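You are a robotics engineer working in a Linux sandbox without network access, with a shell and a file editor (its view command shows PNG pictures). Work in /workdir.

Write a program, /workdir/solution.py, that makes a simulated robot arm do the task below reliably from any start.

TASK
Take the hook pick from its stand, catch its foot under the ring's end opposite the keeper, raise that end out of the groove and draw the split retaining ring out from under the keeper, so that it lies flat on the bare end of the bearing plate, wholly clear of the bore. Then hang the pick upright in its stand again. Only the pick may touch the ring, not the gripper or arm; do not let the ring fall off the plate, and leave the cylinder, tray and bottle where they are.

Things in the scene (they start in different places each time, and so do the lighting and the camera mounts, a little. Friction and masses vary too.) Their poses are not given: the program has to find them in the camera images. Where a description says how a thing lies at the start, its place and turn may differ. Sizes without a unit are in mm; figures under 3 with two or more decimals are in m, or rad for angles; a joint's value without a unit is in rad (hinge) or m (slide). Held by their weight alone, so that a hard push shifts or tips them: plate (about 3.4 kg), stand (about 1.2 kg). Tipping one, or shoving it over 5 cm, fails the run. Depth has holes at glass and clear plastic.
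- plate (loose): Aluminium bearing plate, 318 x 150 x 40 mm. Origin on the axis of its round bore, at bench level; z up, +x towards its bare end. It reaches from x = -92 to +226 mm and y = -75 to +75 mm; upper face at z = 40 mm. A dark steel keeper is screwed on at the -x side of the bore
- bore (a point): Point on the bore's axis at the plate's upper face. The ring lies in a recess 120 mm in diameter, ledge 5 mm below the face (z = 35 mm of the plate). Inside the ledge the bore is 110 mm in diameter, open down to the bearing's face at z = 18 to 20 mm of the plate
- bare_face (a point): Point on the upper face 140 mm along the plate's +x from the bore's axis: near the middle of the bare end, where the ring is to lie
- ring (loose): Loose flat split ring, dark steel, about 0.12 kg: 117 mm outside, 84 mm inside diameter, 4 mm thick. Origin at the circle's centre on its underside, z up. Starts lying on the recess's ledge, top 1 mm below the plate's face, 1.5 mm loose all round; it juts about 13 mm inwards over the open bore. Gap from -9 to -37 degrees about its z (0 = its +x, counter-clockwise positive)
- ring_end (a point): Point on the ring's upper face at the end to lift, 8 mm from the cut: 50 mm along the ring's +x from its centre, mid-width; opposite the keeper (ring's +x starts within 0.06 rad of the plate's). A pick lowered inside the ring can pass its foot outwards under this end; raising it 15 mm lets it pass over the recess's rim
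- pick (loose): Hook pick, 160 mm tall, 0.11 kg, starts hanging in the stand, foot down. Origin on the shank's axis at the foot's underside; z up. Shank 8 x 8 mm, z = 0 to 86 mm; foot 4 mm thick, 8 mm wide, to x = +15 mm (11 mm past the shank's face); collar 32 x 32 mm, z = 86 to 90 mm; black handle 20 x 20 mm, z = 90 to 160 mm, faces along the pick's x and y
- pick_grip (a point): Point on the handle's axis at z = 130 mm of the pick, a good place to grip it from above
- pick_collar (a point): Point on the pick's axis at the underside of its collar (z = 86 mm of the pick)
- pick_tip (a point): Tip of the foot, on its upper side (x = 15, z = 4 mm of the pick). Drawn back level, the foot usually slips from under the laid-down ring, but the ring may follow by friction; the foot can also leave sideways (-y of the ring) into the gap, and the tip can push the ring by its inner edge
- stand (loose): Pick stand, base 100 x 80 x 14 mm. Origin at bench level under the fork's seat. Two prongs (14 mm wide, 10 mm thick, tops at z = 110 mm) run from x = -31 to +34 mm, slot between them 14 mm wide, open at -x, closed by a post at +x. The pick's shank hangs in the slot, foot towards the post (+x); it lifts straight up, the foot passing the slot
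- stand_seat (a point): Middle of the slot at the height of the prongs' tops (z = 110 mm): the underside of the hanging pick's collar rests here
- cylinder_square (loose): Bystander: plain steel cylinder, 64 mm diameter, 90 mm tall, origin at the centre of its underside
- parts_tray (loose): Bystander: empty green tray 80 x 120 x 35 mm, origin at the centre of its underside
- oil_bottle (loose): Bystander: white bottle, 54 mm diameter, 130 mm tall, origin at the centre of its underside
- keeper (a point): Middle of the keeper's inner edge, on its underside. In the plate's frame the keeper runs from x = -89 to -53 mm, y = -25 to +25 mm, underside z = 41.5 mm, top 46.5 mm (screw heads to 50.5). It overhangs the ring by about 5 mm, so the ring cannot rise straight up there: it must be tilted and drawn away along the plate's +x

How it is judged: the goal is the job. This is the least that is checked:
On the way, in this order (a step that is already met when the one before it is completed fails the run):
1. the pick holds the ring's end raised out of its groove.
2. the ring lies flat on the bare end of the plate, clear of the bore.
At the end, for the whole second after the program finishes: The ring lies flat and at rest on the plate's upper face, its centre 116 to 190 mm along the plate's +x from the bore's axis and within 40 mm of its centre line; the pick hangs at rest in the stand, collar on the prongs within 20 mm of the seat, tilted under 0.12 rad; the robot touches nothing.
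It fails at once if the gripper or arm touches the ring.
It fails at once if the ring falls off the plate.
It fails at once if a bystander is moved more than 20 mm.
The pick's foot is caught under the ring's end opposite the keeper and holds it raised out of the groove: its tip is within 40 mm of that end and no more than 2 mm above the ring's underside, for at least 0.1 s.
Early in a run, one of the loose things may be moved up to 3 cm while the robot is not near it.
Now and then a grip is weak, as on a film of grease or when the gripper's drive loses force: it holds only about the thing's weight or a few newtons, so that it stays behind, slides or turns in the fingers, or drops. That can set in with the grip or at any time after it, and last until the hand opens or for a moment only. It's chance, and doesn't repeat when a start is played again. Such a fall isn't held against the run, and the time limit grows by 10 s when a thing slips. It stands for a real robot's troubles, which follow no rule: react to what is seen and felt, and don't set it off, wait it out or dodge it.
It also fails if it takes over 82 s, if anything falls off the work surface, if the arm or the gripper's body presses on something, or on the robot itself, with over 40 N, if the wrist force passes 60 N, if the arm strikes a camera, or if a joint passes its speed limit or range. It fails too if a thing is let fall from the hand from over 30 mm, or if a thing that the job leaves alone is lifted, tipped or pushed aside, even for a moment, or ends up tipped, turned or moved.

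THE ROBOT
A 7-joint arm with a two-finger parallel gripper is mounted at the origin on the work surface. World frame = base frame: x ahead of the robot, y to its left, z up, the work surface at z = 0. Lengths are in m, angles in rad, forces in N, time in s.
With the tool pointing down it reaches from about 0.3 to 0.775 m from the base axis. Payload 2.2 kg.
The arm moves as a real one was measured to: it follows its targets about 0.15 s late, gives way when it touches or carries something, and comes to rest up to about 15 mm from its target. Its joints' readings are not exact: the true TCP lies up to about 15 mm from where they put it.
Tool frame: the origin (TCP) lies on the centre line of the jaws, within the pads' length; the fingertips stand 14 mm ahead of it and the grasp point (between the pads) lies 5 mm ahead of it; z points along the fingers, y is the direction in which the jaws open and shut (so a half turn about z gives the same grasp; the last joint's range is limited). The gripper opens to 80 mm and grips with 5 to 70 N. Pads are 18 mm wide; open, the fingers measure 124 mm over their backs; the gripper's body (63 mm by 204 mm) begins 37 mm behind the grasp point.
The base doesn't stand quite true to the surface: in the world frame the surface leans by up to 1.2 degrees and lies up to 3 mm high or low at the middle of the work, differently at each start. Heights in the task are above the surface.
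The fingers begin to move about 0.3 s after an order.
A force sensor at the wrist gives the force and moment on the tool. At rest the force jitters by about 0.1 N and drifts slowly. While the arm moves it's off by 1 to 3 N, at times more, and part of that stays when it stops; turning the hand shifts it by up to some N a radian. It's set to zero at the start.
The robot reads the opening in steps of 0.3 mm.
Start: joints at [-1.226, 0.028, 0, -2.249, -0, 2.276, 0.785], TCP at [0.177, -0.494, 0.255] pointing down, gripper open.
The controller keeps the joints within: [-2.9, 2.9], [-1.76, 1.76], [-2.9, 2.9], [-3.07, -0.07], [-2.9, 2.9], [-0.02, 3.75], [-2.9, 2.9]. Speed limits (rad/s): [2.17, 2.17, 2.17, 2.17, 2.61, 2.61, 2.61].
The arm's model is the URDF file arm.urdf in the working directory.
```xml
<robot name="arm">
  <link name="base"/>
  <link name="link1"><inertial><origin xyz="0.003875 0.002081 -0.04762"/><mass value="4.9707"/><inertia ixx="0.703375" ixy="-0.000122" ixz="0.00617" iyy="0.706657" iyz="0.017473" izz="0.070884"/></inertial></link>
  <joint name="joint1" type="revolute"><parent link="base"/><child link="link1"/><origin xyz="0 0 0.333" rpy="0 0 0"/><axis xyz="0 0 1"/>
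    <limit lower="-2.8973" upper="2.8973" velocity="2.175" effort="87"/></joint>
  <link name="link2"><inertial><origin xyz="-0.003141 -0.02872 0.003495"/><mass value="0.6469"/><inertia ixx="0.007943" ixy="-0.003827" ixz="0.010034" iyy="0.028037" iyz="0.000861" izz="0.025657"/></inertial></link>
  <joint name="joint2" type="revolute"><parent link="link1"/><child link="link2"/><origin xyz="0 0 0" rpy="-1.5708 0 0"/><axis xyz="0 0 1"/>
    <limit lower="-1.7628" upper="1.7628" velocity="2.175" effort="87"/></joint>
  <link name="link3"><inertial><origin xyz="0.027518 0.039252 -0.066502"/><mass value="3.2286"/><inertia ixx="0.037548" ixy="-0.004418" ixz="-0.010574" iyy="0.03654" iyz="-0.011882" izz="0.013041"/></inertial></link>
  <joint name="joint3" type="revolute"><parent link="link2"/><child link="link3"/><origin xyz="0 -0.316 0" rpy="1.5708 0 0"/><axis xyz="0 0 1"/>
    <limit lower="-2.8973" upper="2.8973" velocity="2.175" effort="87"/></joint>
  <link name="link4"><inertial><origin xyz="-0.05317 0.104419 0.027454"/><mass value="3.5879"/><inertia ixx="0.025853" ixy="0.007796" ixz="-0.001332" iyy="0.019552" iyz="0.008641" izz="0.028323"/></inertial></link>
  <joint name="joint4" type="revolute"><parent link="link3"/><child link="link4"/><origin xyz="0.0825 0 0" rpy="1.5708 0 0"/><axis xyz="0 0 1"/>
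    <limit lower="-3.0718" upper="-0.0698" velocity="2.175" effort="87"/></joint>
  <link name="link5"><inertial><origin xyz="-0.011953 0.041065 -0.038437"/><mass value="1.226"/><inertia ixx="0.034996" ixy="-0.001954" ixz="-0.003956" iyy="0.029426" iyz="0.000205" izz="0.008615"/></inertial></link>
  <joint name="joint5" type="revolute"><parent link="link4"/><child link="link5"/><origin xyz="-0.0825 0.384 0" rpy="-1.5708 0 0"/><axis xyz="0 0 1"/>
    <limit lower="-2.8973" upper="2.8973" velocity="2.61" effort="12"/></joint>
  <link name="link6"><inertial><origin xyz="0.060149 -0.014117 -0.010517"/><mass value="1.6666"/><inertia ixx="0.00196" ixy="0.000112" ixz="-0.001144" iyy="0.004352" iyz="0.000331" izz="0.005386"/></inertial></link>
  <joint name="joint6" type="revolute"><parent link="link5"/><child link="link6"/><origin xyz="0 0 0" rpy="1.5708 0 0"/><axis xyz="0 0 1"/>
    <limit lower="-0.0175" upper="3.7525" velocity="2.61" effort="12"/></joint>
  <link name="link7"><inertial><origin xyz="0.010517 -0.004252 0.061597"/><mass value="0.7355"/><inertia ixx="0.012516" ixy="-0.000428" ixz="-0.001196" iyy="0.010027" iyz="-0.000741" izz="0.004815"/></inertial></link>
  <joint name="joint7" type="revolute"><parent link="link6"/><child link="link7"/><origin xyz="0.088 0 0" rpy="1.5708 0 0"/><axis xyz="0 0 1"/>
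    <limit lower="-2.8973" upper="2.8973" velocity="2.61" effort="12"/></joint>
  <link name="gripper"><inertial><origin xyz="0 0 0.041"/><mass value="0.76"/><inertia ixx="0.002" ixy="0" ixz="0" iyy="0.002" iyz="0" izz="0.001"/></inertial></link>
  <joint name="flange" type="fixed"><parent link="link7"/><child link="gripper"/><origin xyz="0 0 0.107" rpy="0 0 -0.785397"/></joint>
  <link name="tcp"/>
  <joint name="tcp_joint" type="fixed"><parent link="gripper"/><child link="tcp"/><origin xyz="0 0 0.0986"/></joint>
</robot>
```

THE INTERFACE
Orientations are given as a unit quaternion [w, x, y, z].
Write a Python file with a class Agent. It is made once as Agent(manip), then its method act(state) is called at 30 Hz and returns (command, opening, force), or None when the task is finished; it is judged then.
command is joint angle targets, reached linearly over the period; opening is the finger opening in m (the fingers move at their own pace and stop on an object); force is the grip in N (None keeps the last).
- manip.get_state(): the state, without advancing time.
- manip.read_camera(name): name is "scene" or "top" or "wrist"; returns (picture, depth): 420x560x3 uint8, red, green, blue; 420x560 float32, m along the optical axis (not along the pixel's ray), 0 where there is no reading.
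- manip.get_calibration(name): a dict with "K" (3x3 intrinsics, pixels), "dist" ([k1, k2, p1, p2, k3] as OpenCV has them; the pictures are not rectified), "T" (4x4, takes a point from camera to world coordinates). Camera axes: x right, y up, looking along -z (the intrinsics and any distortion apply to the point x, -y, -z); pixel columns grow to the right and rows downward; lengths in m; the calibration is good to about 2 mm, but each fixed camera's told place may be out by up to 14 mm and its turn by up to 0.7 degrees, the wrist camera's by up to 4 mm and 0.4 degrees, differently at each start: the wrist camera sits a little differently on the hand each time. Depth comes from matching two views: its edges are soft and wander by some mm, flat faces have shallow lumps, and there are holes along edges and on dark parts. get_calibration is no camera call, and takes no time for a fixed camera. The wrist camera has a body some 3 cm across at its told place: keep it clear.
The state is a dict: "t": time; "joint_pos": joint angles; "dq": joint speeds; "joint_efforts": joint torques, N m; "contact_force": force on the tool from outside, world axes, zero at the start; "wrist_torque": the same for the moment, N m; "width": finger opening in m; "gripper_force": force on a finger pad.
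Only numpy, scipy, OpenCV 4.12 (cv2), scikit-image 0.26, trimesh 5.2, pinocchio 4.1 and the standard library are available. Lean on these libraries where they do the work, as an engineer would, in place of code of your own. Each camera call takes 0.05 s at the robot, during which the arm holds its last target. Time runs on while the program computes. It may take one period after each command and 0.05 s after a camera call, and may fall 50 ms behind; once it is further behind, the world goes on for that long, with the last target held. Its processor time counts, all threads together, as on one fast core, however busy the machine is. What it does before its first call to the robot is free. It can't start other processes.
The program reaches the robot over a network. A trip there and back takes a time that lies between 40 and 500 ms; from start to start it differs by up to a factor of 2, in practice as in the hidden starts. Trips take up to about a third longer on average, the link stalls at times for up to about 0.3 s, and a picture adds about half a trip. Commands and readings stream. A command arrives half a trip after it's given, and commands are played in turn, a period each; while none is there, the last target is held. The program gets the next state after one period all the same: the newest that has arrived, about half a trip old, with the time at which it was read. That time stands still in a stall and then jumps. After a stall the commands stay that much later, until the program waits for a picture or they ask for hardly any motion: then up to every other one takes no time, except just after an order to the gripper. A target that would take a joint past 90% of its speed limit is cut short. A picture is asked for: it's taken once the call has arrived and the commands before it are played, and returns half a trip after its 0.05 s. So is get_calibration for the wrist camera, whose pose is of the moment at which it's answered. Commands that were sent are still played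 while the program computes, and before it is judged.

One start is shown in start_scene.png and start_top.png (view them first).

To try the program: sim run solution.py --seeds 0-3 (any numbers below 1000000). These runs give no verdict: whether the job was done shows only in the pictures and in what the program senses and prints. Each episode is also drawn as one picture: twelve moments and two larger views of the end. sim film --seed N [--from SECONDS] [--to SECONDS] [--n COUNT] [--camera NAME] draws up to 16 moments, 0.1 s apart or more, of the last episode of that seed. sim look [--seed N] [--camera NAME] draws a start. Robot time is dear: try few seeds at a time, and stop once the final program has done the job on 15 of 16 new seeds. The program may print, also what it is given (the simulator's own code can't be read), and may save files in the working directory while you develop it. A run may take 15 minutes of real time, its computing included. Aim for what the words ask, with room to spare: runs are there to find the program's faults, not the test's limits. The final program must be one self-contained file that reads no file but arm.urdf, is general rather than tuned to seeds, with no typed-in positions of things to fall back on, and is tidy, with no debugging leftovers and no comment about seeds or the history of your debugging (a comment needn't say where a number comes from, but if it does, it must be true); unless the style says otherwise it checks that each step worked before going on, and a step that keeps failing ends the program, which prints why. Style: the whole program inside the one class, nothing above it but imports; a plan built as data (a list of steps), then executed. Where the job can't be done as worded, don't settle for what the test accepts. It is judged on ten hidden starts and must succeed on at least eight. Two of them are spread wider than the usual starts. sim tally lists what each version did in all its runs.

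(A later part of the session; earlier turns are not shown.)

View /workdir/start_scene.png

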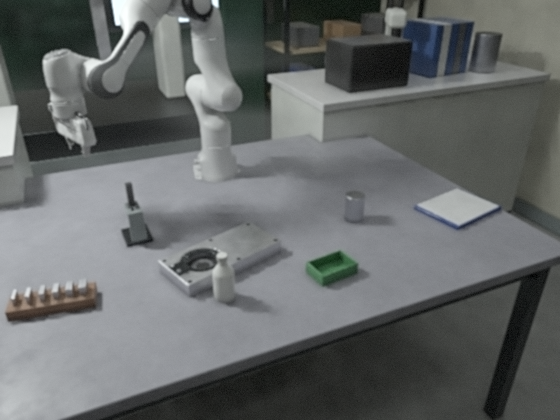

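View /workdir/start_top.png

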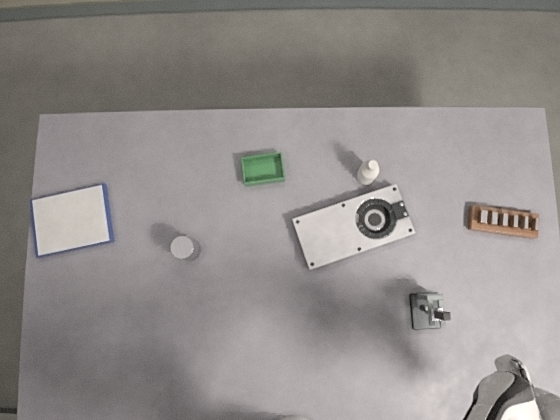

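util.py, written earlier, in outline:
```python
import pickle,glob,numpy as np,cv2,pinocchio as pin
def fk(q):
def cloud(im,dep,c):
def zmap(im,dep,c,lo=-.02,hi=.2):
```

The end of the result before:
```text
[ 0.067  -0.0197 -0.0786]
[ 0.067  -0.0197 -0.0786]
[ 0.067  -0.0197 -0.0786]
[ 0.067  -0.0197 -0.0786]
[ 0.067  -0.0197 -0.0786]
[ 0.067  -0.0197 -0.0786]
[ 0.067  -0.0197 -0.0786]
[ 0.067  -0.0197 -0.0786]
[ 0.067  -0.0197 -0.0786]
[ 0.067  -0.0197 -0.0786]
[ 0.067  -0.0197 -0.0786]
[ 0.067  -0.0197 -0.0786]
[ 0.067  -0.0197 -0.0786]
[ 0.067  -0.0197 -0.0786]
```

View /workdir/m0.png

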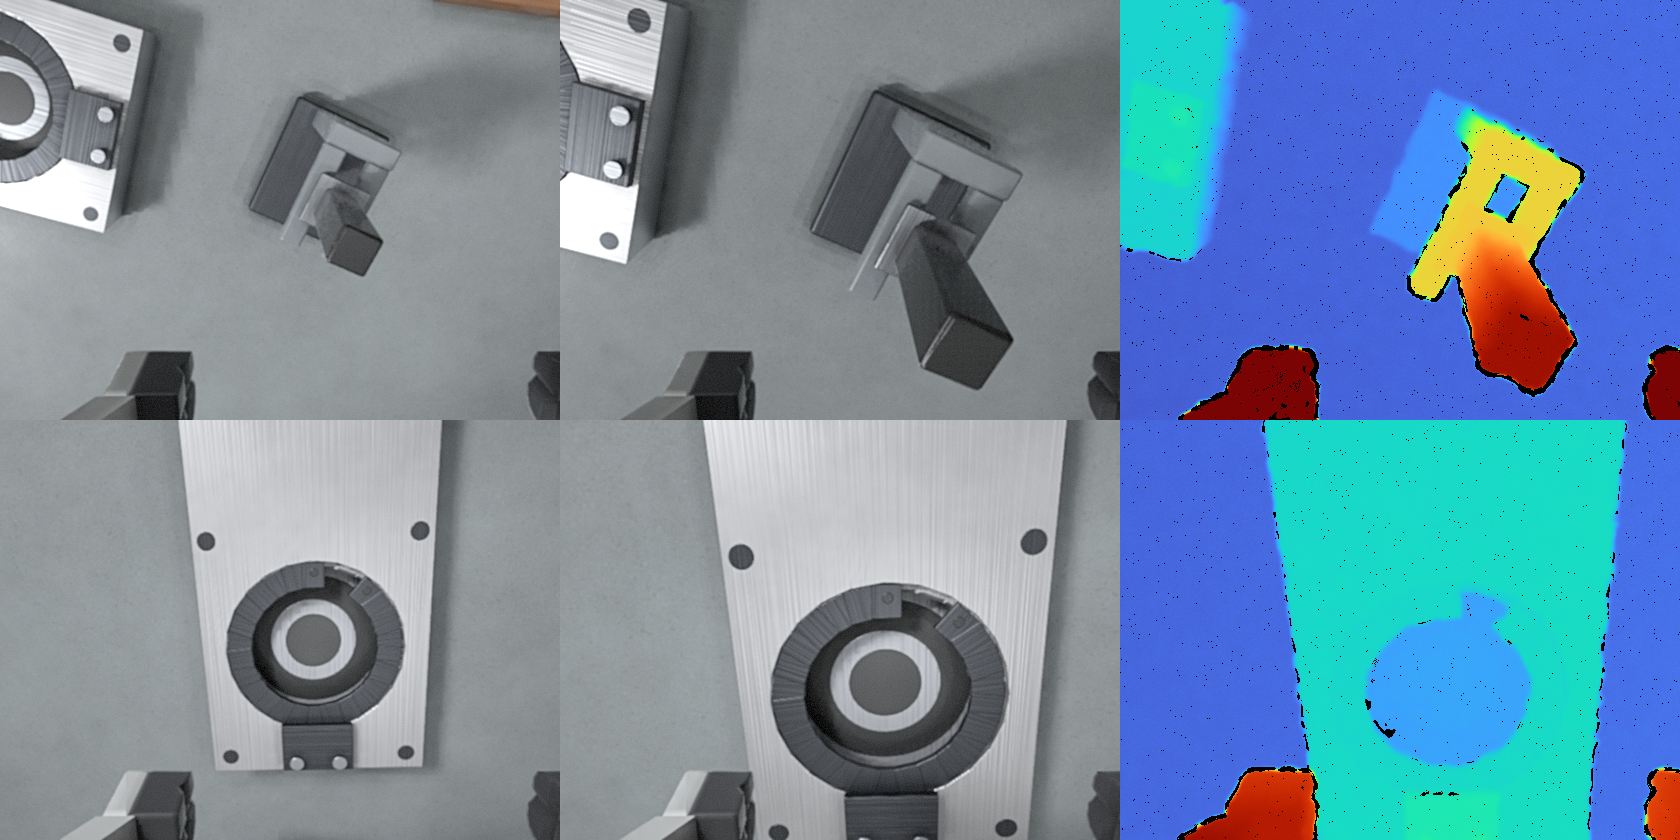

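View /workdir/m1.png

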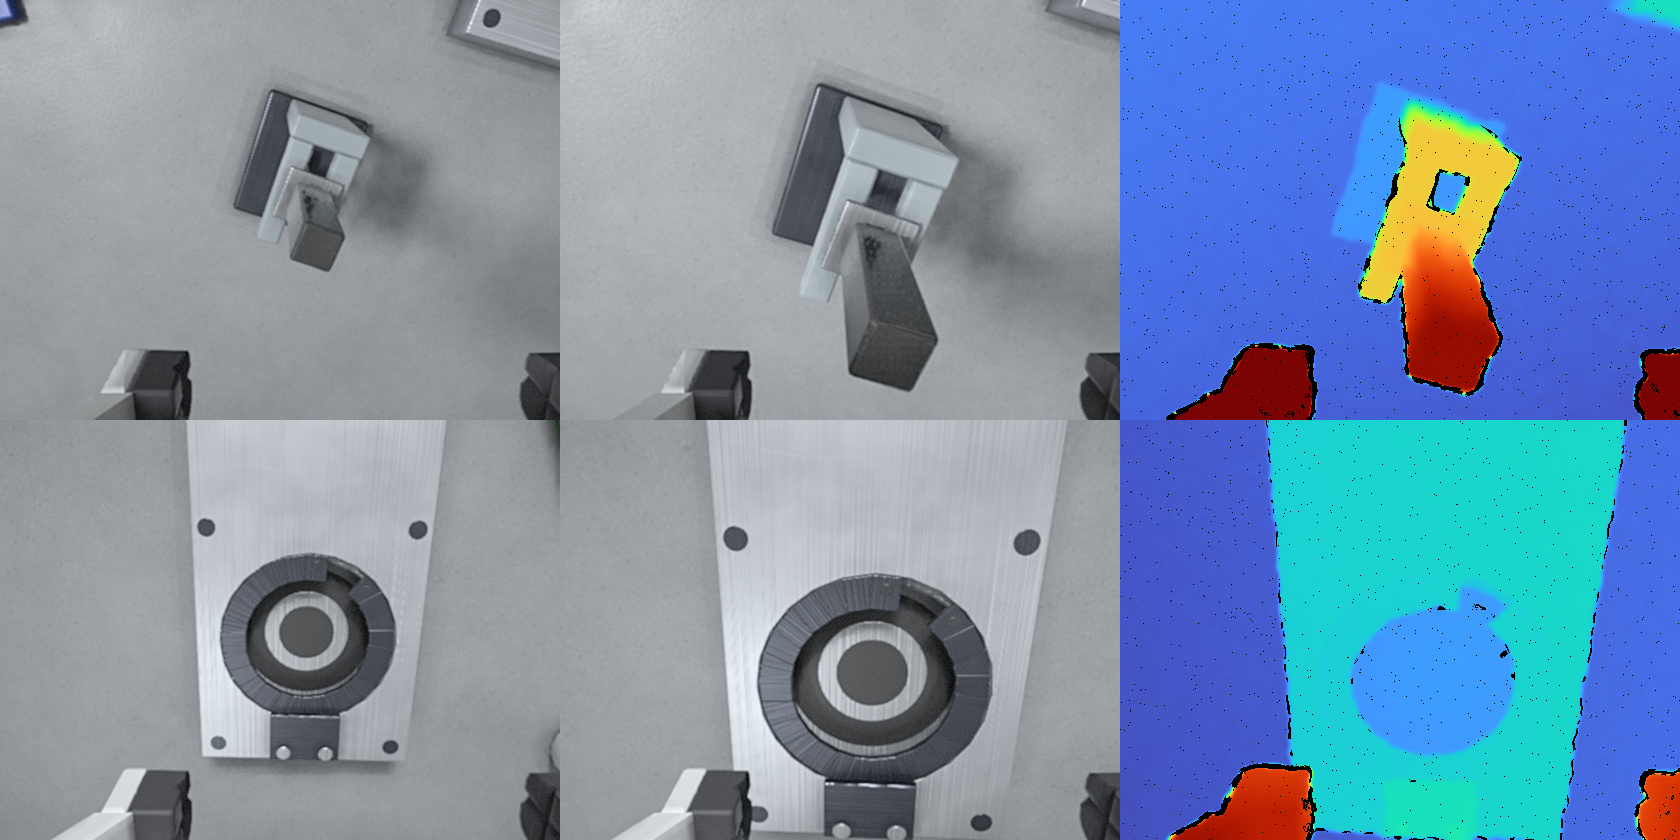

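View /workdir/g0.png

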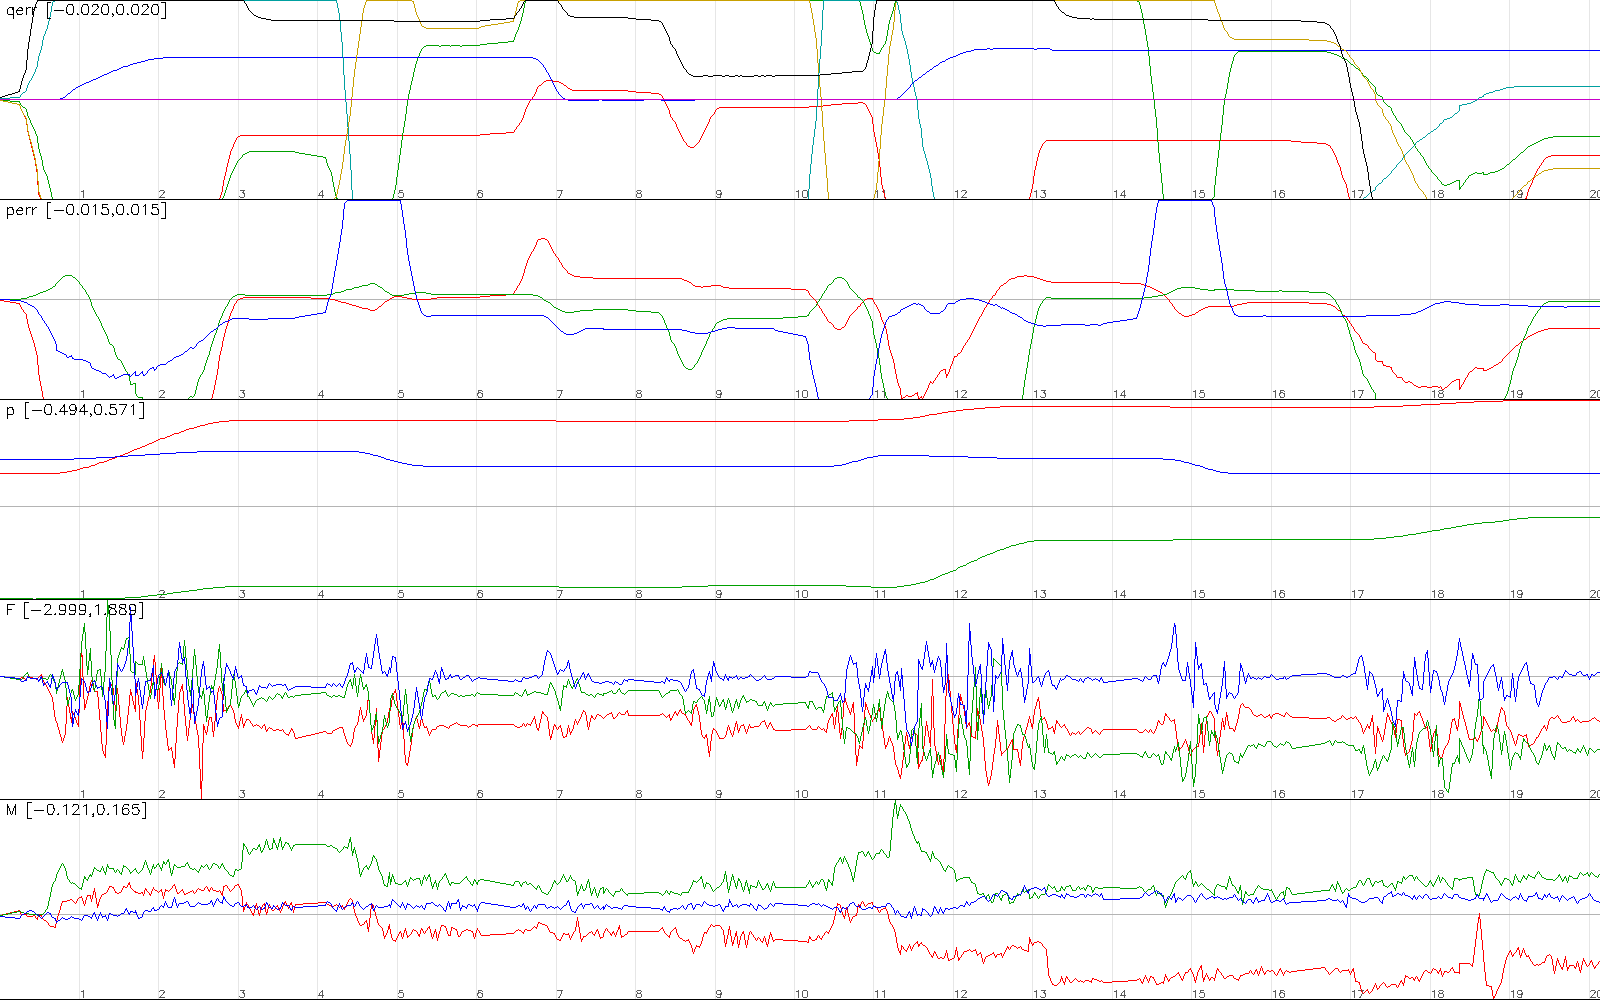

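```bash
cd /workdir; cat > a2.py <<'E'
from util import *
for k,fn in enumerate(sorted(glob.glob('data/p1_*'))):
    log,shots=pickle.load(open(fn,'rb'))
    t=np.array([l[0]['t'] for l in log]);q=np.array([l[0]['joint_pos'] for l in log]);c=np.array([l[1] for l in log])
    dq=np.array([l[0]['dq'] for l in log]);ef=np.array([l[0]['joint_efforts'] for l in log])
    g=np.array([pin.computeGeneralizedGravity(m,dd,x).copy() for x in q])
    rest=[i for i in range(1,len(t)) if t[i]-t[i-1]>.25]
    for i in rest:
        J=pin.computeFrameJacobian(m,dd,q[i-1],m.getFrameId('gripper'),pin.LOCAL_WORLD_ALIGNED)
        K=J.T@np.diag([750,750,750,15,15,15])@J+np.diag([40,30,50,25,35,25,10])
        print(round(t[i],1),'e',(c-q)[i-1],'tau',(ef-g)[i-6:i-1].mean(0).round(2),'Ke',(K@(c-q)[i-1]).round(2))
    plot(t,[(f'j{j+1}',np.c_[np.clip((c-q)[:,j],-.06,.06),np.clip(dq[:,j]*.2,-.06,.06),(ef-g)[:,j]*.01]) for j in range(7)],f'g{k}.png',H=170)
E
python3 a2.py
```

View /workdir/g1.png

```text
4.1 e [ 0.0072  0.0107 -0.0084  0.0281 -0.     -0.0405 -0.0159] tau [ 0.06 -0.42 -0.56  1.75 -0.19 -1.04 -0.5 ] Ke [ 0.3  -0.46 -0.41  1.71 -0.16 -0.97 -0.38]
6.5 e [ 0.0071 -0.011  -0.0084 -0.0147 -0.0001  0.0217 -0.0159] tau [-0.03 -1.49 -0.64  0.27 -0.23  0.77 -0.5 ] Ke [ 0.27 -1.7  -0.44  0.35 -0.19  0.84 -0.39]
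8.3 e [-0.0017 -0.0254  0.0001 -0.0313 -0.0001  0.0272 -0.0164] tau [-0.7  -2.93 -0.49 -0.23 -0.2   0.78 -0.5 ] Ke [-0.31 -3.15 -0.23 -0.13 -0.16  0.85 -0.39]
10.1 e [ 0.0015 -0.0247  0.     -0.0295 -0.0001  0.0262 -0.0047] tau [ 0.26 -2.83  0.28 -0.22 -0.08  0.78 -0.25] Ke [ 0.61 -3.21  0.52  0.03 -0.04  0.86 -0.14]
14.3 e [ 0.0083 -0.0227 -0.0098 -0.0266 -0.      0.0289 -0.0162] tau [-0.16 -2.69 -0.91 -0.11 -0.23  0.91 -0.5 ] Ke [ 0.23 -2.68 -0.59 -0.09 -0.17  0.94 -0.38]
16.7 e [ 0.0084 -0.0096 -0.0098 -0.012  -0.0001  0.0225 -0.0158] tau [-0.19 -1.49 -0.95  0.34 -0.25  0.91 -0.51] Ke [ 0.24 -1.6  -0.59  0.47 -0.2   0.93 -0.38]
0.3 e [ 0.001   0.      0.      0.0001 -0.     -0.0001  0.0003] tau [nan nan nan nan nan nan nan] Ke [ 0.25 -0.01  0.21  0.01  0.    0.   -0.01]
4.2 e [ 0.0126  0.01   -0.0119  0.0258 -0.     -0.0379  0.0132] tau [ 0.24 -0.75 -0.84  1.69  0.14 -0.95  0.21] Ke [ 0.48 -0.39 -0.62  1.84  0.11 -0.85  0.32]
6.6 e [ 0.0127 -0.0109 -0.0119 -0.0117 -0.      0.0217  0.0133] tau [ 0.15 -2.   -0.88  0.4   0.11  0.85  0.2 ] Ke [ 0.54 -1.89 -0.57  0.71  0.11  0.96  0.32]
8.5 e [ 0.0128 -0.0231 -0.0119 -0.0255 -0.      0.0277  0.0235] tau [ 0.01 -2.95 -1.02 -0.33  0.22  0.85  0.48] Ke [ 0.4  -2.85 -0.71  0.04  0.21  0.98  0.57]
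10.4 e [ 0.0119 -0.0086 -0.0117 -0.0045 -0.      0.0152  0.0238] tau [-0.1  -2.27 -1.09  1.13  0.22  0.86  0.49] Ke [ 0.19 -2.3  -0.86  1.59  0.22  0.97  0.59]
14.6 e [-0.0123  0.0083  0.0114  0.0156 -0.     -0.006  -0.016 ] tau [-1.02 -0.63  0.11  1.67 -0.18  0.24 -0.5 ] Ke [-0.55 -0.4   0.52  1.74 -0.13  0.29 -0.38]
17.0 e [-0.0122 -0.0092  0.0114 -0.0119 -0.0001  0.0219 -0.0158] tau [-1.1  -1.56  0.09  0.21 -0.18  0.85 -0.5 ] Ke [-0.53 -1.55  0.54  0.45 -0.13  0.9  -0.38]
/workdir/a2.py:11: RuntimeWarning: Mean of empty slice.
  print(round(t[i],1),'e',(c-q)[i-1],'tau',(ef-g)[i-6:i-1].mean(0).round(2),'Ke',(K@(c-q)[i-1]).round(2))
numpy/_core/_methods.py:136: RuntimeWarning: invalid value encountered in divide
  ret = um.true_divide(
```

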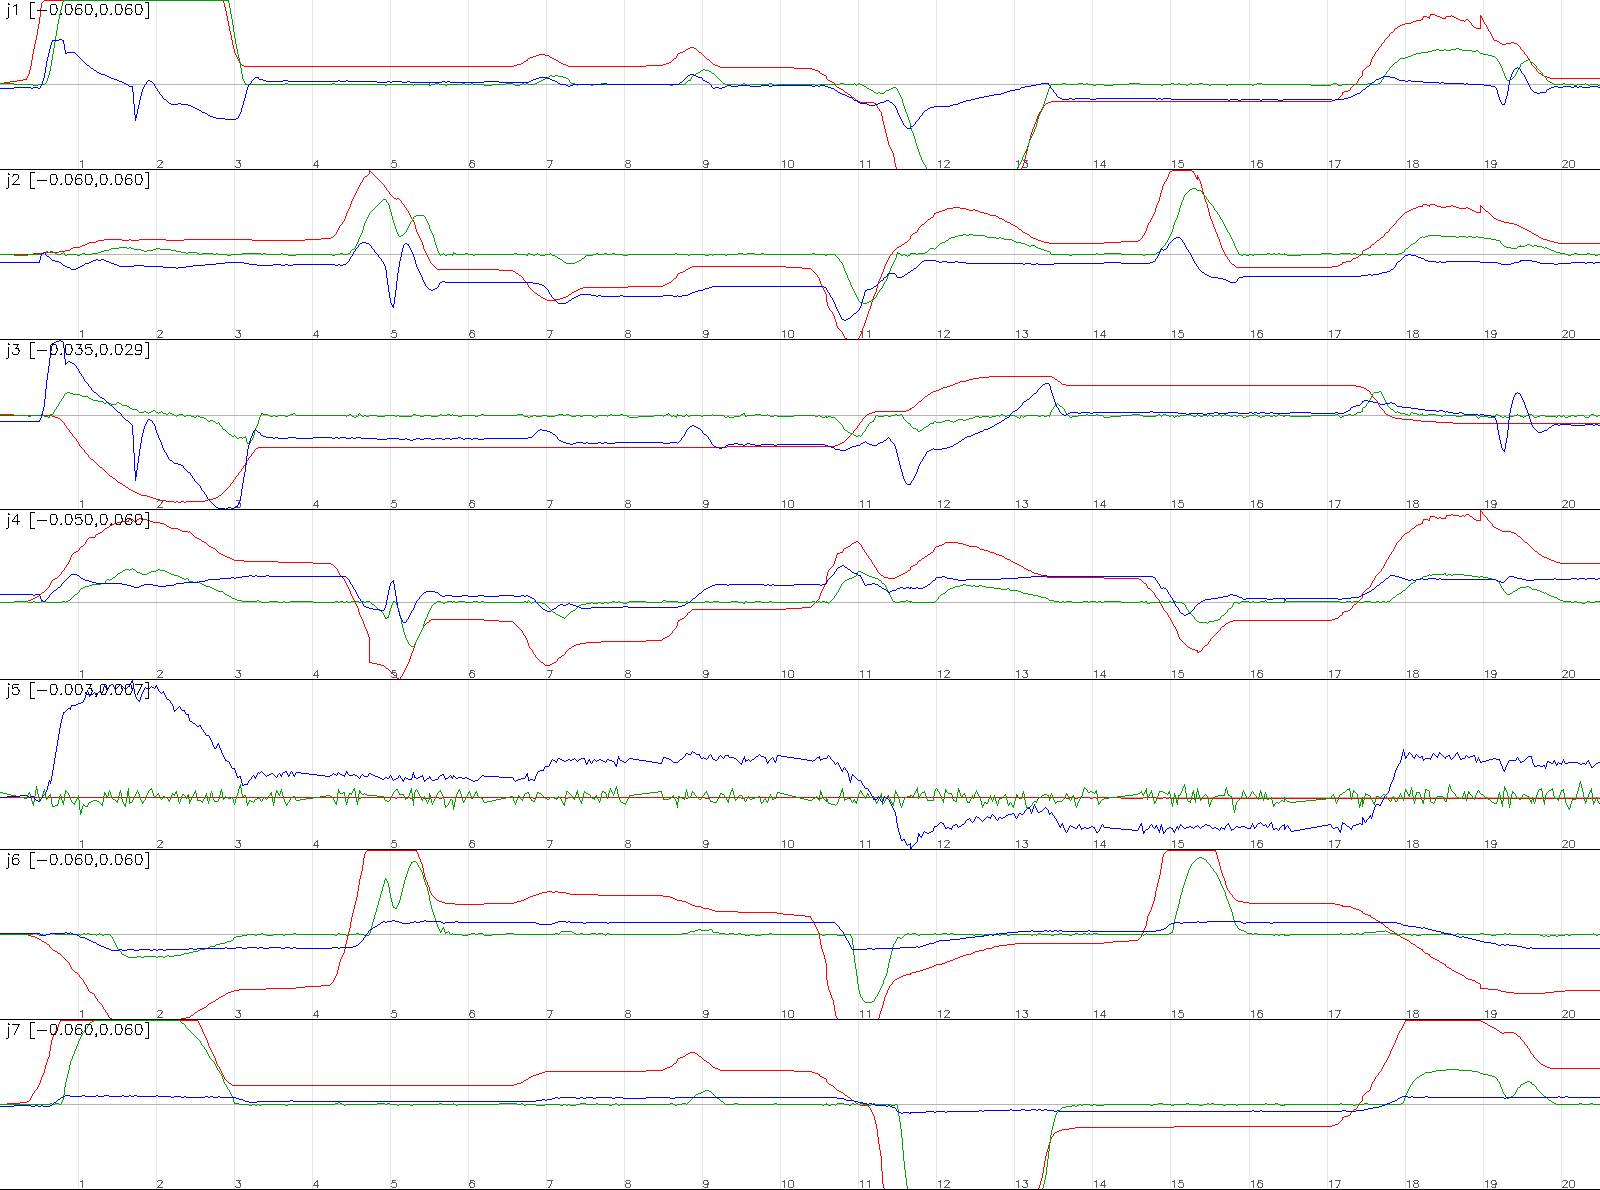

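```bash
cd /workdir; cat > fake.py <<'E'
from util import *
class Arm:
    def __init__(s,q,fs=1.,load=.27,delay=2):
        s.q=q.copy();s.v=np.zeros(7);s.u=q.copy();s.f=np.array([.55,1.2,.6,.9,.8,.92,.45])*fs;s.load=load;s.d=m.createData();s.g=m.getFrameId('gripper');s.queue=[q.copy()]*delay;s.fr=np.zeros(7)
    def step(s,u):
        s.queue.append(u.copy());u=s.queue.pop(0);n=8;h=1/30/n
        for i in range(n):
            ui=s.u+(u-s.u)*(i+1)/n
            J=pin.computeFrameJacobian(m,s.d,s.q,s.g,pin.LOCAL_WORLD_ALIGNED)
            K=J.T@np.diag([750,750,750,15,15,15])@J+np.diag([40,30,50,25,35,25,10])
            D=J.T@np.diag([37,37,37,2,2,2])@J+np.diag([4,6,5,5,3,2,1])
            M=pin.crba(m,s.d,s.q);M=np.triu(M)+np.triu(M,1).T+np.eye(7)*.1
            A=M/h+D;b=M@s.v/h+K@(ui-s.q)-J[2]*9.81*s.load
            v=s.v.copy()
            for it in range(12):
                for j in range(7):
                    r=b[j]-A[j]@v+A[j,j]*v[j];v[j]=np.sign(r)*max(abs(r)-s.f[j],0)/A[j,j]
            s.v=v;s.q=s.q+h*v
        s.u=u
if __name__=='__main__':
  for k,fn in enumerate(sorted(glob.glob('data/p1_*'))):
    log,shots=pickle.load(open(fn,'rb'))
    t=np.array([l[0]['t'] for l in log]);q=np.array([l[0]['joint_pos'] for l in log]);c=np.array([l[1] for l in log])
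    a=Arm(q[0],delay=5);Q=[]
    for u in c: Q.append(a.q.copy());a.step(u)
    Q=np.array(Q)
    plot(t,[(f'j{j+1}',np.clip(np.c_[(c-q)[:,j],(c-Q)[:,j]],-.1,.1)) for j in range(7)],f'g{k}.png',H=150)
E
python3 fake.py
cat > a3.py <<'E'
from util import *
rows=[]
for k,fn in enumerate(sorted(glob.glob('data/p1_*'))):
    log,shots=pickle.load(open(fn,'rb'));r=[]
    for s in shots[1:4]:
        P=cloud(*s[1:4]);ok=s[2]>0;mm=ok&(abs(P[...,2])<.025)
        for th in(.008,.004,.002):
            A=np.c_[P[mm][:,:2],np.ones(mm.sum())];co=np.linalg.lstsq(A,P[mm][:,2],rcond=None)[0]
            h=P[...,2]-P[...,:2]@co[:2]-co[2]; mm=ok&(abs(h)<th)
        top=ok&(abs(h-.11)<.003);ht=ok&(abs(h-.184)<.003)
        (c,wh,a)=cv2.minAreaRect(P[ht][:,:2].astype(np.float32)*1000);(c2,wh2,a2)=cv2.minAreaRect(P[top][:,:2].astype(np.float32)*1000)
        print(co,h[mm].std(),np.median(h[top]),np.median(h[ht]),np.round(c,1),np.round(wh,1),round(a,1),np.round(wh2,1),round(a2,1))
        a=np.radians(a2-90 if a2>45 else a2);R=np.array([[np.cos(a),-np.sin(a)],[np.sin(a),np.cos(a)]])
        L=(P[ok][:,:2]*1000-c)@R;H=h[ok];o=np.argsort(H);im=np.zeros((480,560,3),np.uint8)
        u=(L[o,0]*4+280).astype(int);v=(240-L[o,1]*4).astype(int);g=(u>=0)&(u<559)&(v>=0)&(v<479)
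        col=cv2.applyColorMap(np.clip(H[o]/.19*255,0,255).astype(np.uint8)[:,None],cv2.COLORMAP_TURBO)[:,0]
        for du in(0,1):
            for dv in(0,1): im[v[g]+dv,u[g]+du]=col[g]
        im[::40,::2]=255;im[::2,::40]=255;r.append(im)
    rows.append(np.hstack(r))
cv2.imwrite('m.png',np.vstack(rows))
E
python3 a3.py
```

View /workdir/g1.png

View /workdir/m.png

```text
[ 0.0018 -0.0101  0.0017] 0.0007857677543577652 0.10986891345433386 0.18383431179422804 [ 454.6 -444.1] [19.  19.4] 69.4 [ 65.2 216.9] 61.3
[ 0.0025 -0.0093  0.0015] 0.0007202473567838581 0.109745082205347 0.18380592571970045 [ 452.1 -419.1] [ 29.3 124.2] 3.5 [116.9 158.4] 8.5
[ 0.0024 -0.0091  0.0016] 0.0007191903382385257 0.1098296151581108 0.18380870625326612 [ 448.2 -419.2] [131.8  40.7] 88.1 [136.8 216.8] 0.5
[ 0.0293  0.0094 -0.0068] 0.0007810651364424978 0.10994974189640369 0.18379002389800989 [417.8 359.8] [ 22.8 143.5] 41.3 [171.3 289.1] 5.5
[ 0.0284  0.0104 -0.0069] 0.0007189154197492281 0.1099288035333437 0.18375520464791217 [452.  314.9] [ 33.5 122.3] 0.6 [ 63.3 133.4] 54.8
[ 0.0285  0.0107 -0.0069] 0.0007123138325871773 0.10994362529886371 0.18375821049982613 [448.9 325.6] [ 38.8 130.8] 0.2 [194.4 128. ] 86.9
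```

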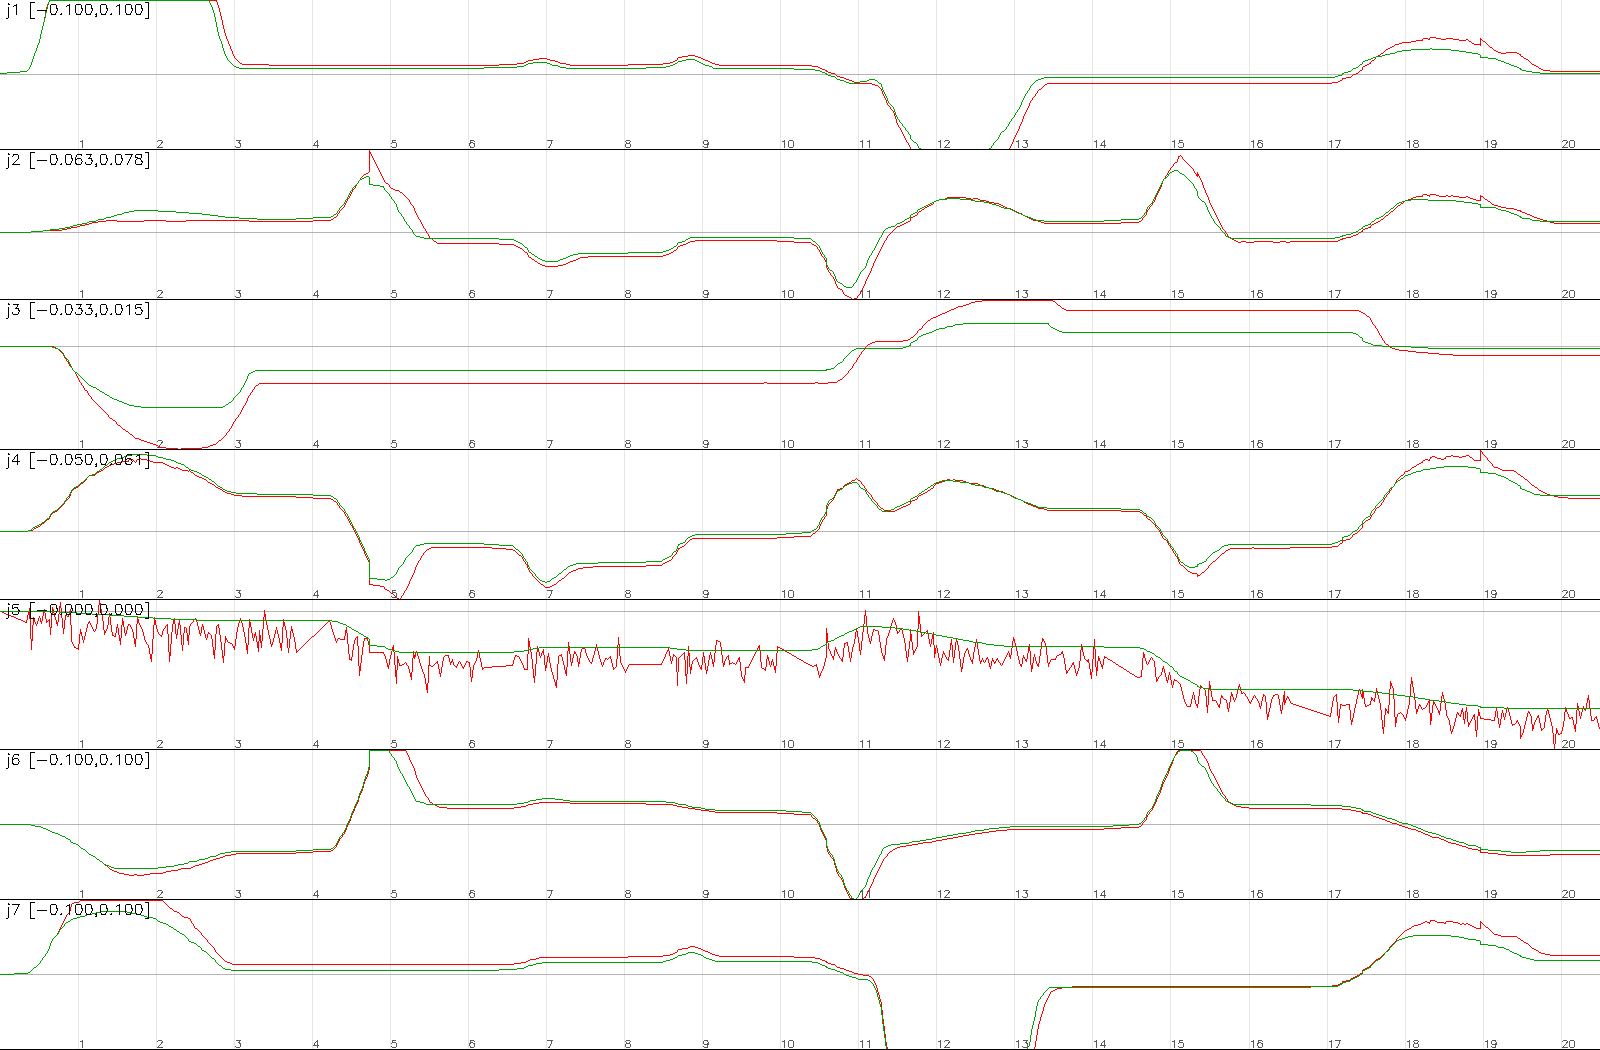

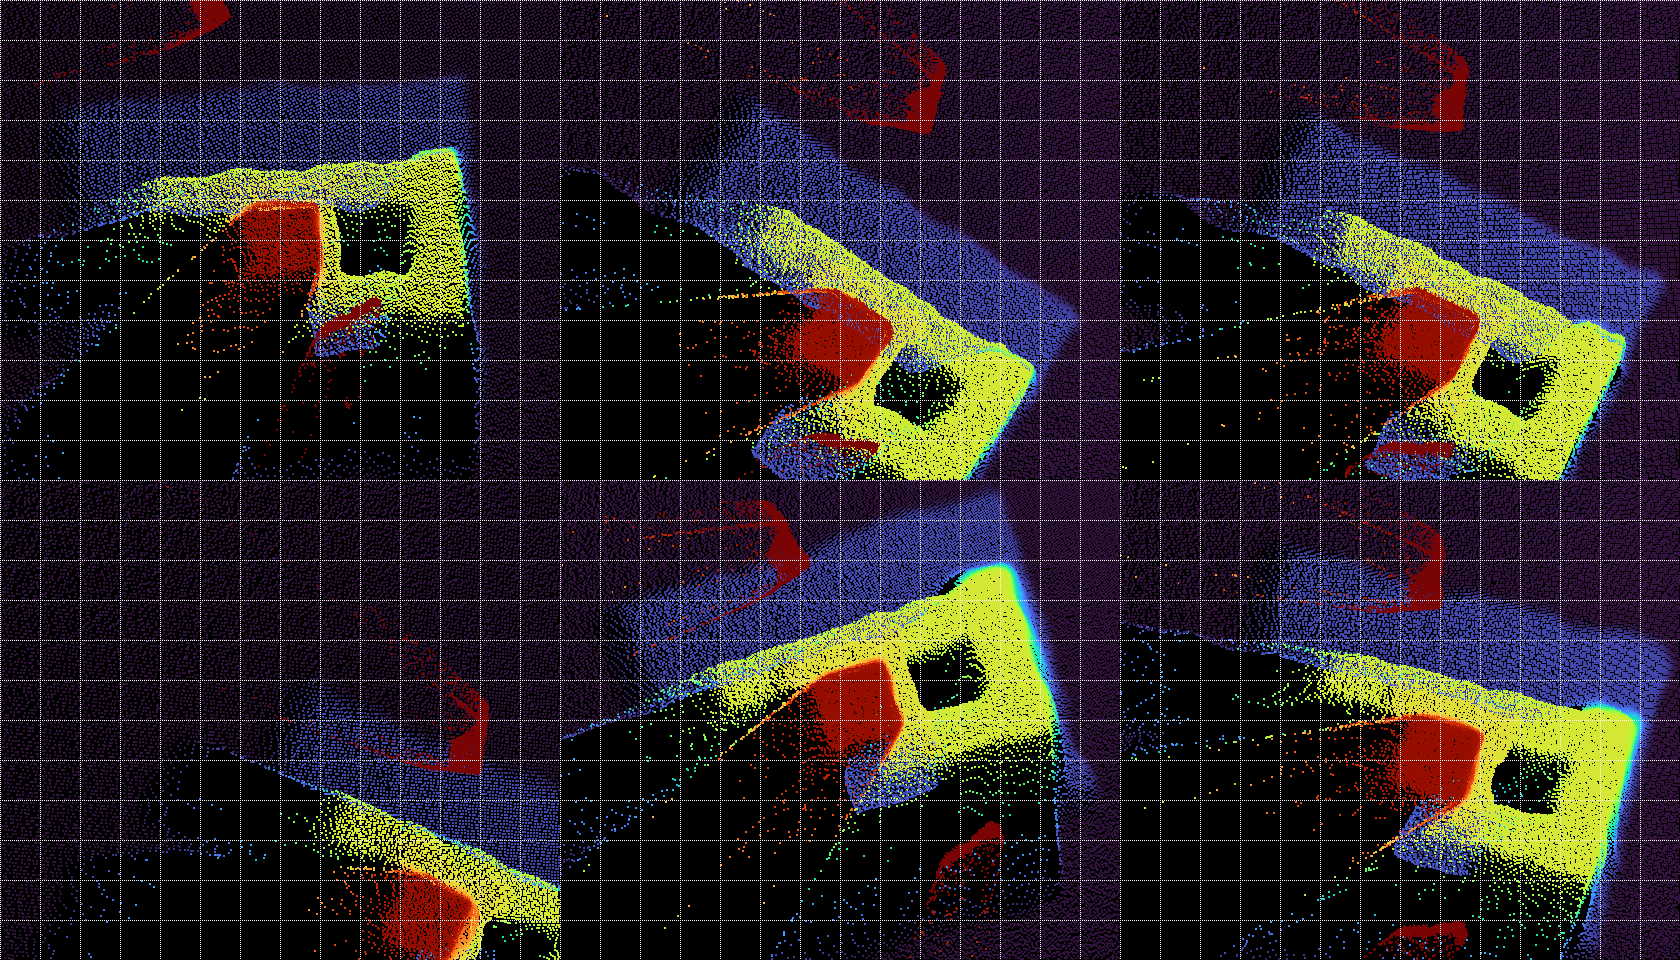

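```bash
cd /workdir; cat > core.txt <<'E'
    # ------------------------------------------------------------------ geometry

    @staticmethod
    def pose(x=0.0, y=0.0, z=0.0, roll=0.0, pitch=0.0, yaw=0.0):
        T = np.eye(4)
        T[:3, :3] = pin.rpy.rpyToMatrix(roll, pitch, yaw)
        T[:3, 3] = x, y, z
        return T

    @staticmethod
    def local(frame, points):
        """The points' coordinates in a frame."""
        return (points - frame[:3, 3]) @ frame[:3, :3]

    @staticmethod
    def offset(a, b):
        """Shift and turn, in world axes, that take pose a to pose b."""
        return np.r_[b[:3, 3] - a[:3, 3], pin.log3(b[:3, :3] @ a[:3, :3].T)]

    @staticmethod
    def shifted(T, twist):
        out = T.copy()
        out[:3, 3] += twist[:3]
        out[:3, :3] = pin.exp3(np.asarray(twist[3:], float)) @ T[:3, :3]
        return out

    def forward(self, q):
        pin.framesForwardKinematics(self.model, self.data, q)
        return self.data.oMf[self.tcp].homogeneous

    def jacobian(self, q, frame):
        return pin.computeFrameJacobian(self.model, self.data, q, frame, pin.LOCAL_WORLD_ALIGNED)

    def joint_step(self, q, twist):
        """Joint change for a small motion of the TCP, sparing the elbow's swing."""
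        J = self.jacobian(q, self.tcp) * self.JOINT_SHARE
        return self.JOINT_SHARE * (J.T @ np.linalg.solve(J @ J.T + 1e-5 * np.eye(6), twist))

    def solve(self, tool, q, rounds=40):
        """Joint angles near q that put the TCP at a pose; None if there are none."""
        for _ in range(rounds):
            error = self.offset(self.forward(q), tool)
            if np.linalg.norm(error) < 2e-5:
                return q
            step = self.joint_step(q, error)
            q = np.clip(q + step / max(1.0, np.abs(step).max() / 0.4), self.Q_LOW, self.Q_HIGH)
        return q if np.linalg.norm(self.offset(self.forward(q), tool)) < 2e-3 else None

    # ------------------------------------------------------------------ servo

    def here(self):
        """Measured pose of the working frame: the pick's if it is held, else the TCP's."""
        return self.forward(self.state["joint_pos"]) @ self.work

    def goal(self):
        return self.forward(self.q) @ self.work

    def command(self):
        """Joint targets that make the compliant, sticky arm follow the wanted angles self.q."""
        self.trail.append(self.q)
        q = self.state["joint_pos"]
        late = min(self.lag, len(self.trail) - 1)
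        due = self.trail[-1 - late]
        if self.trimming:
            # Integrate the working frame's error, the less the faster the arm goes.
            wanted = self.forward(due)
            error = self.offset(self.here(), wanted @ self.work)
            error = np.sign(error) * np.clip(np.abs(error) - self.DEAD_BAND, 0, self.ERROR_CAP)
            error[:3] -= np.cross(error[3:], wanted[:3, :3] @ self.work[:3, 3])
            pace = np.abs(due - self.trail[max(-4 - late, -len(self.trail))]).max() / (3 * self.DT)
            gain = self.TRIM_GAIN / (1 + (pace / 0.12) ** 2)
            self.trim = np.clip(self.trim + gain * self.DT * self.joint_step(q, error), -0.04, 0.04)
        self.trim = self.trim * np.exp(-3 * np.abs(self.q - self.trail[max(-2, -len(self.trail))]).max())
        aim = self.q + self.trim
        change, self.aim = aim - self.aim, aim
        self.heading = np.clip(self.heading + change / 0.0006, -1, 1)
        J = self.jacobian(aim, self.flange)
        stiffness = J.T @ np.diag(self.TASK_STIFFNESS) @ J + np.diag(self.JOINT_STIFFNESS)
        torque = self.FRICTION * self.heading + J[2] * (self.SAG + self.PICK_WEIGHT * self.holding)
        return np.clip(aim + np.linalg.solve(stiffness, torque), self.Q_LOW - 0.03, self.Q_HIGH + 0.03)
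E
cat > t1.py <<'E'
from fake import *
import collections,sys
src="class A:\n"+open('core.txt').read()
exec(src)
A.DT=1/30;A.JOINT_SHARE=np.array([1,1,.15,1,1,1,1.]);A.Q_LOW=np.array([-2.8,-1.7,-2.8,-3,-2.8,.05,-2.8]);A.Q_HIGH=np.array([2.8,1.7,2.8,-.15,2.8,3.65,2.8])
A.DEAD_BAND=np.r_[[.0003]*3,[.004]*3];A.ERROR_CAP=np.r_[[.005]*3,[.02]*3];A.TASK_STIFFNESS=[750]*3+[15]*3;A.JOINT_STIFFNESS=[40,30,50,25,35,25,10]
A.SAG=2.7;A.PICK_WEIGHT=1.1
def run(fs,gain,delay,load,lag=None,pl=False):
    a=A();a.model=m;a.data=m.createData();a.tcp=f;a.flange=m.getFrameId('gripper');a.TRIM_GAIN=gain
    a.FRICTION=np.array([.55,1.2,.6,.9,.8,.92,.45])*.9
    a.work=a.pose(z=.135,roll=np.pi);a.holding=1;a.trimming=True;a.lag=lag or delay+4;a.trail=collections.deque(maxlen=40);a.trim=np.zeros(7);a.heading=np.zeros(7)
    B=a.pose(.55,-.1,yaw=1.4)
    a.q=a.solve(B@a.pose(x=-.1,z=.12)@np.linalg.inv(a.work),np.array([0,.3,0,-2.2,0,2.5,-.6]));a.aim=a.q
    arm=Arm(a.q,fs,load,delay);E=[];ends=[]
    for tgt,dur,w in[(a.pose(.01,0,.065),1.,.9),(a.pose(.015,.003,.026),1,.6),(a.pose(.038,.003,.026),.9,.6),(a.pose(.038,.003,.05),.9,.6),(a.pose(.1,.003,.05),1.5,.6),(a.pose(.185,0,.043,pitch=.2),2,.6),(a.pose(.16,0,.043,pitch=.2),1,.6),(a.pose(.16,0,.12),1,3)]:
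        s=a.goal();d=a.offset(s,B@tgt);n=int(dur*30)
        for i in range(n+int(w*30)):
            u=min(1,(i+1)/n);a.q=a.solve(a.shifted(s,d*u*u*(3-2*u))@np.linalg.inv(a.work),a.q)
            a.state={'joint_pos':arm.q.copy()};arm.step(a.command())
            e=a.offset(a.forward(a.trail[max(-1-delay-4,-len(a.trail))])@a.work,a.here());E.append(e)
        ends.append(np.linalg.norm(e[:3])*1000)
    E=np.array(E);print(fs,gain,delay,load,'max',np.abs(E[50:]).max(0)*1000,'ends',np.round(ends,1))
    return E
S=[]
for gain in(0,1.2,2):
    for fs,delay,load in((1,4,.38),(1.25,7,.3),(.8,7,.48)):
        E=run(fs,gain,delay,load);S.append((f'{gain} {fs}',E[:,:3]*1000))
plot(np.arange(len(E))/30,S,'g0.png',H=130)
E
python3 t1.py
```

View /workdir/g0.png

```text
1 0 4 0.38 max [3.808  5.1924 4.8175 3.7168 3.7268 4.8168] ends [2.7 0.9 1.  1.2 1.  1.6 0.3 1.6]
1.25 0 7 0.3 max [ 6.1798  5.9883  5.1306 10.0334  9.9099  8.9293] ends [2.9 1.4 2.2 2.2 1.7 2.7 1.  2.6]
0.8 0 7 0.48 max [3.2723 4.5539 4.0514 4.7159 5.6207 3.8071] ends [3.5 2.5 1.4 1.3 1.5 1.6 1.  3.3]
1 1.2 4 0.38 max [3.761  4.3076 4.7417 3.8115 3.6063 4.7878] ends [1.  0.2 0.7 1.  0.6 0.5 0.4 0.4]
1.25 1.2 7 0.3 max [ 5.8918  4.9962  4.7124  9.514  10.6769 10.3189] ends [1.2 0.8 0.9 1.9 1.  0.9 1.4 0.4]
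0.8 1.2 7 0.48 max [3.4379 3.8595 4.4747 4.5067 6.527  3.7117] ends [1.4 1.2 0.4 0.9 1.1 0.8 0.3 0.5]
1 2 4 0.38 max [3.7397 4.2641 4.7268 3.8304 3.5278 4.7413] ends [1.9 0.2 0.8 0.6 1.  0.3 0.4 0.6]
1.25 2 7 0.3 max [ 6.1726  4.9246  4.6637 10.2083 11.0599 10.5101] ends [1.5 0.5 0.6 1.  1.3 0.4 1.4 0.4]
0.8 2 7 0.48 max [3.5011 3.9269 4.5485 4.5108 6.7037 3.6045] ends [2.8 0.5 0.4 0.8 1.4 0.9 0.5 1.1]
```

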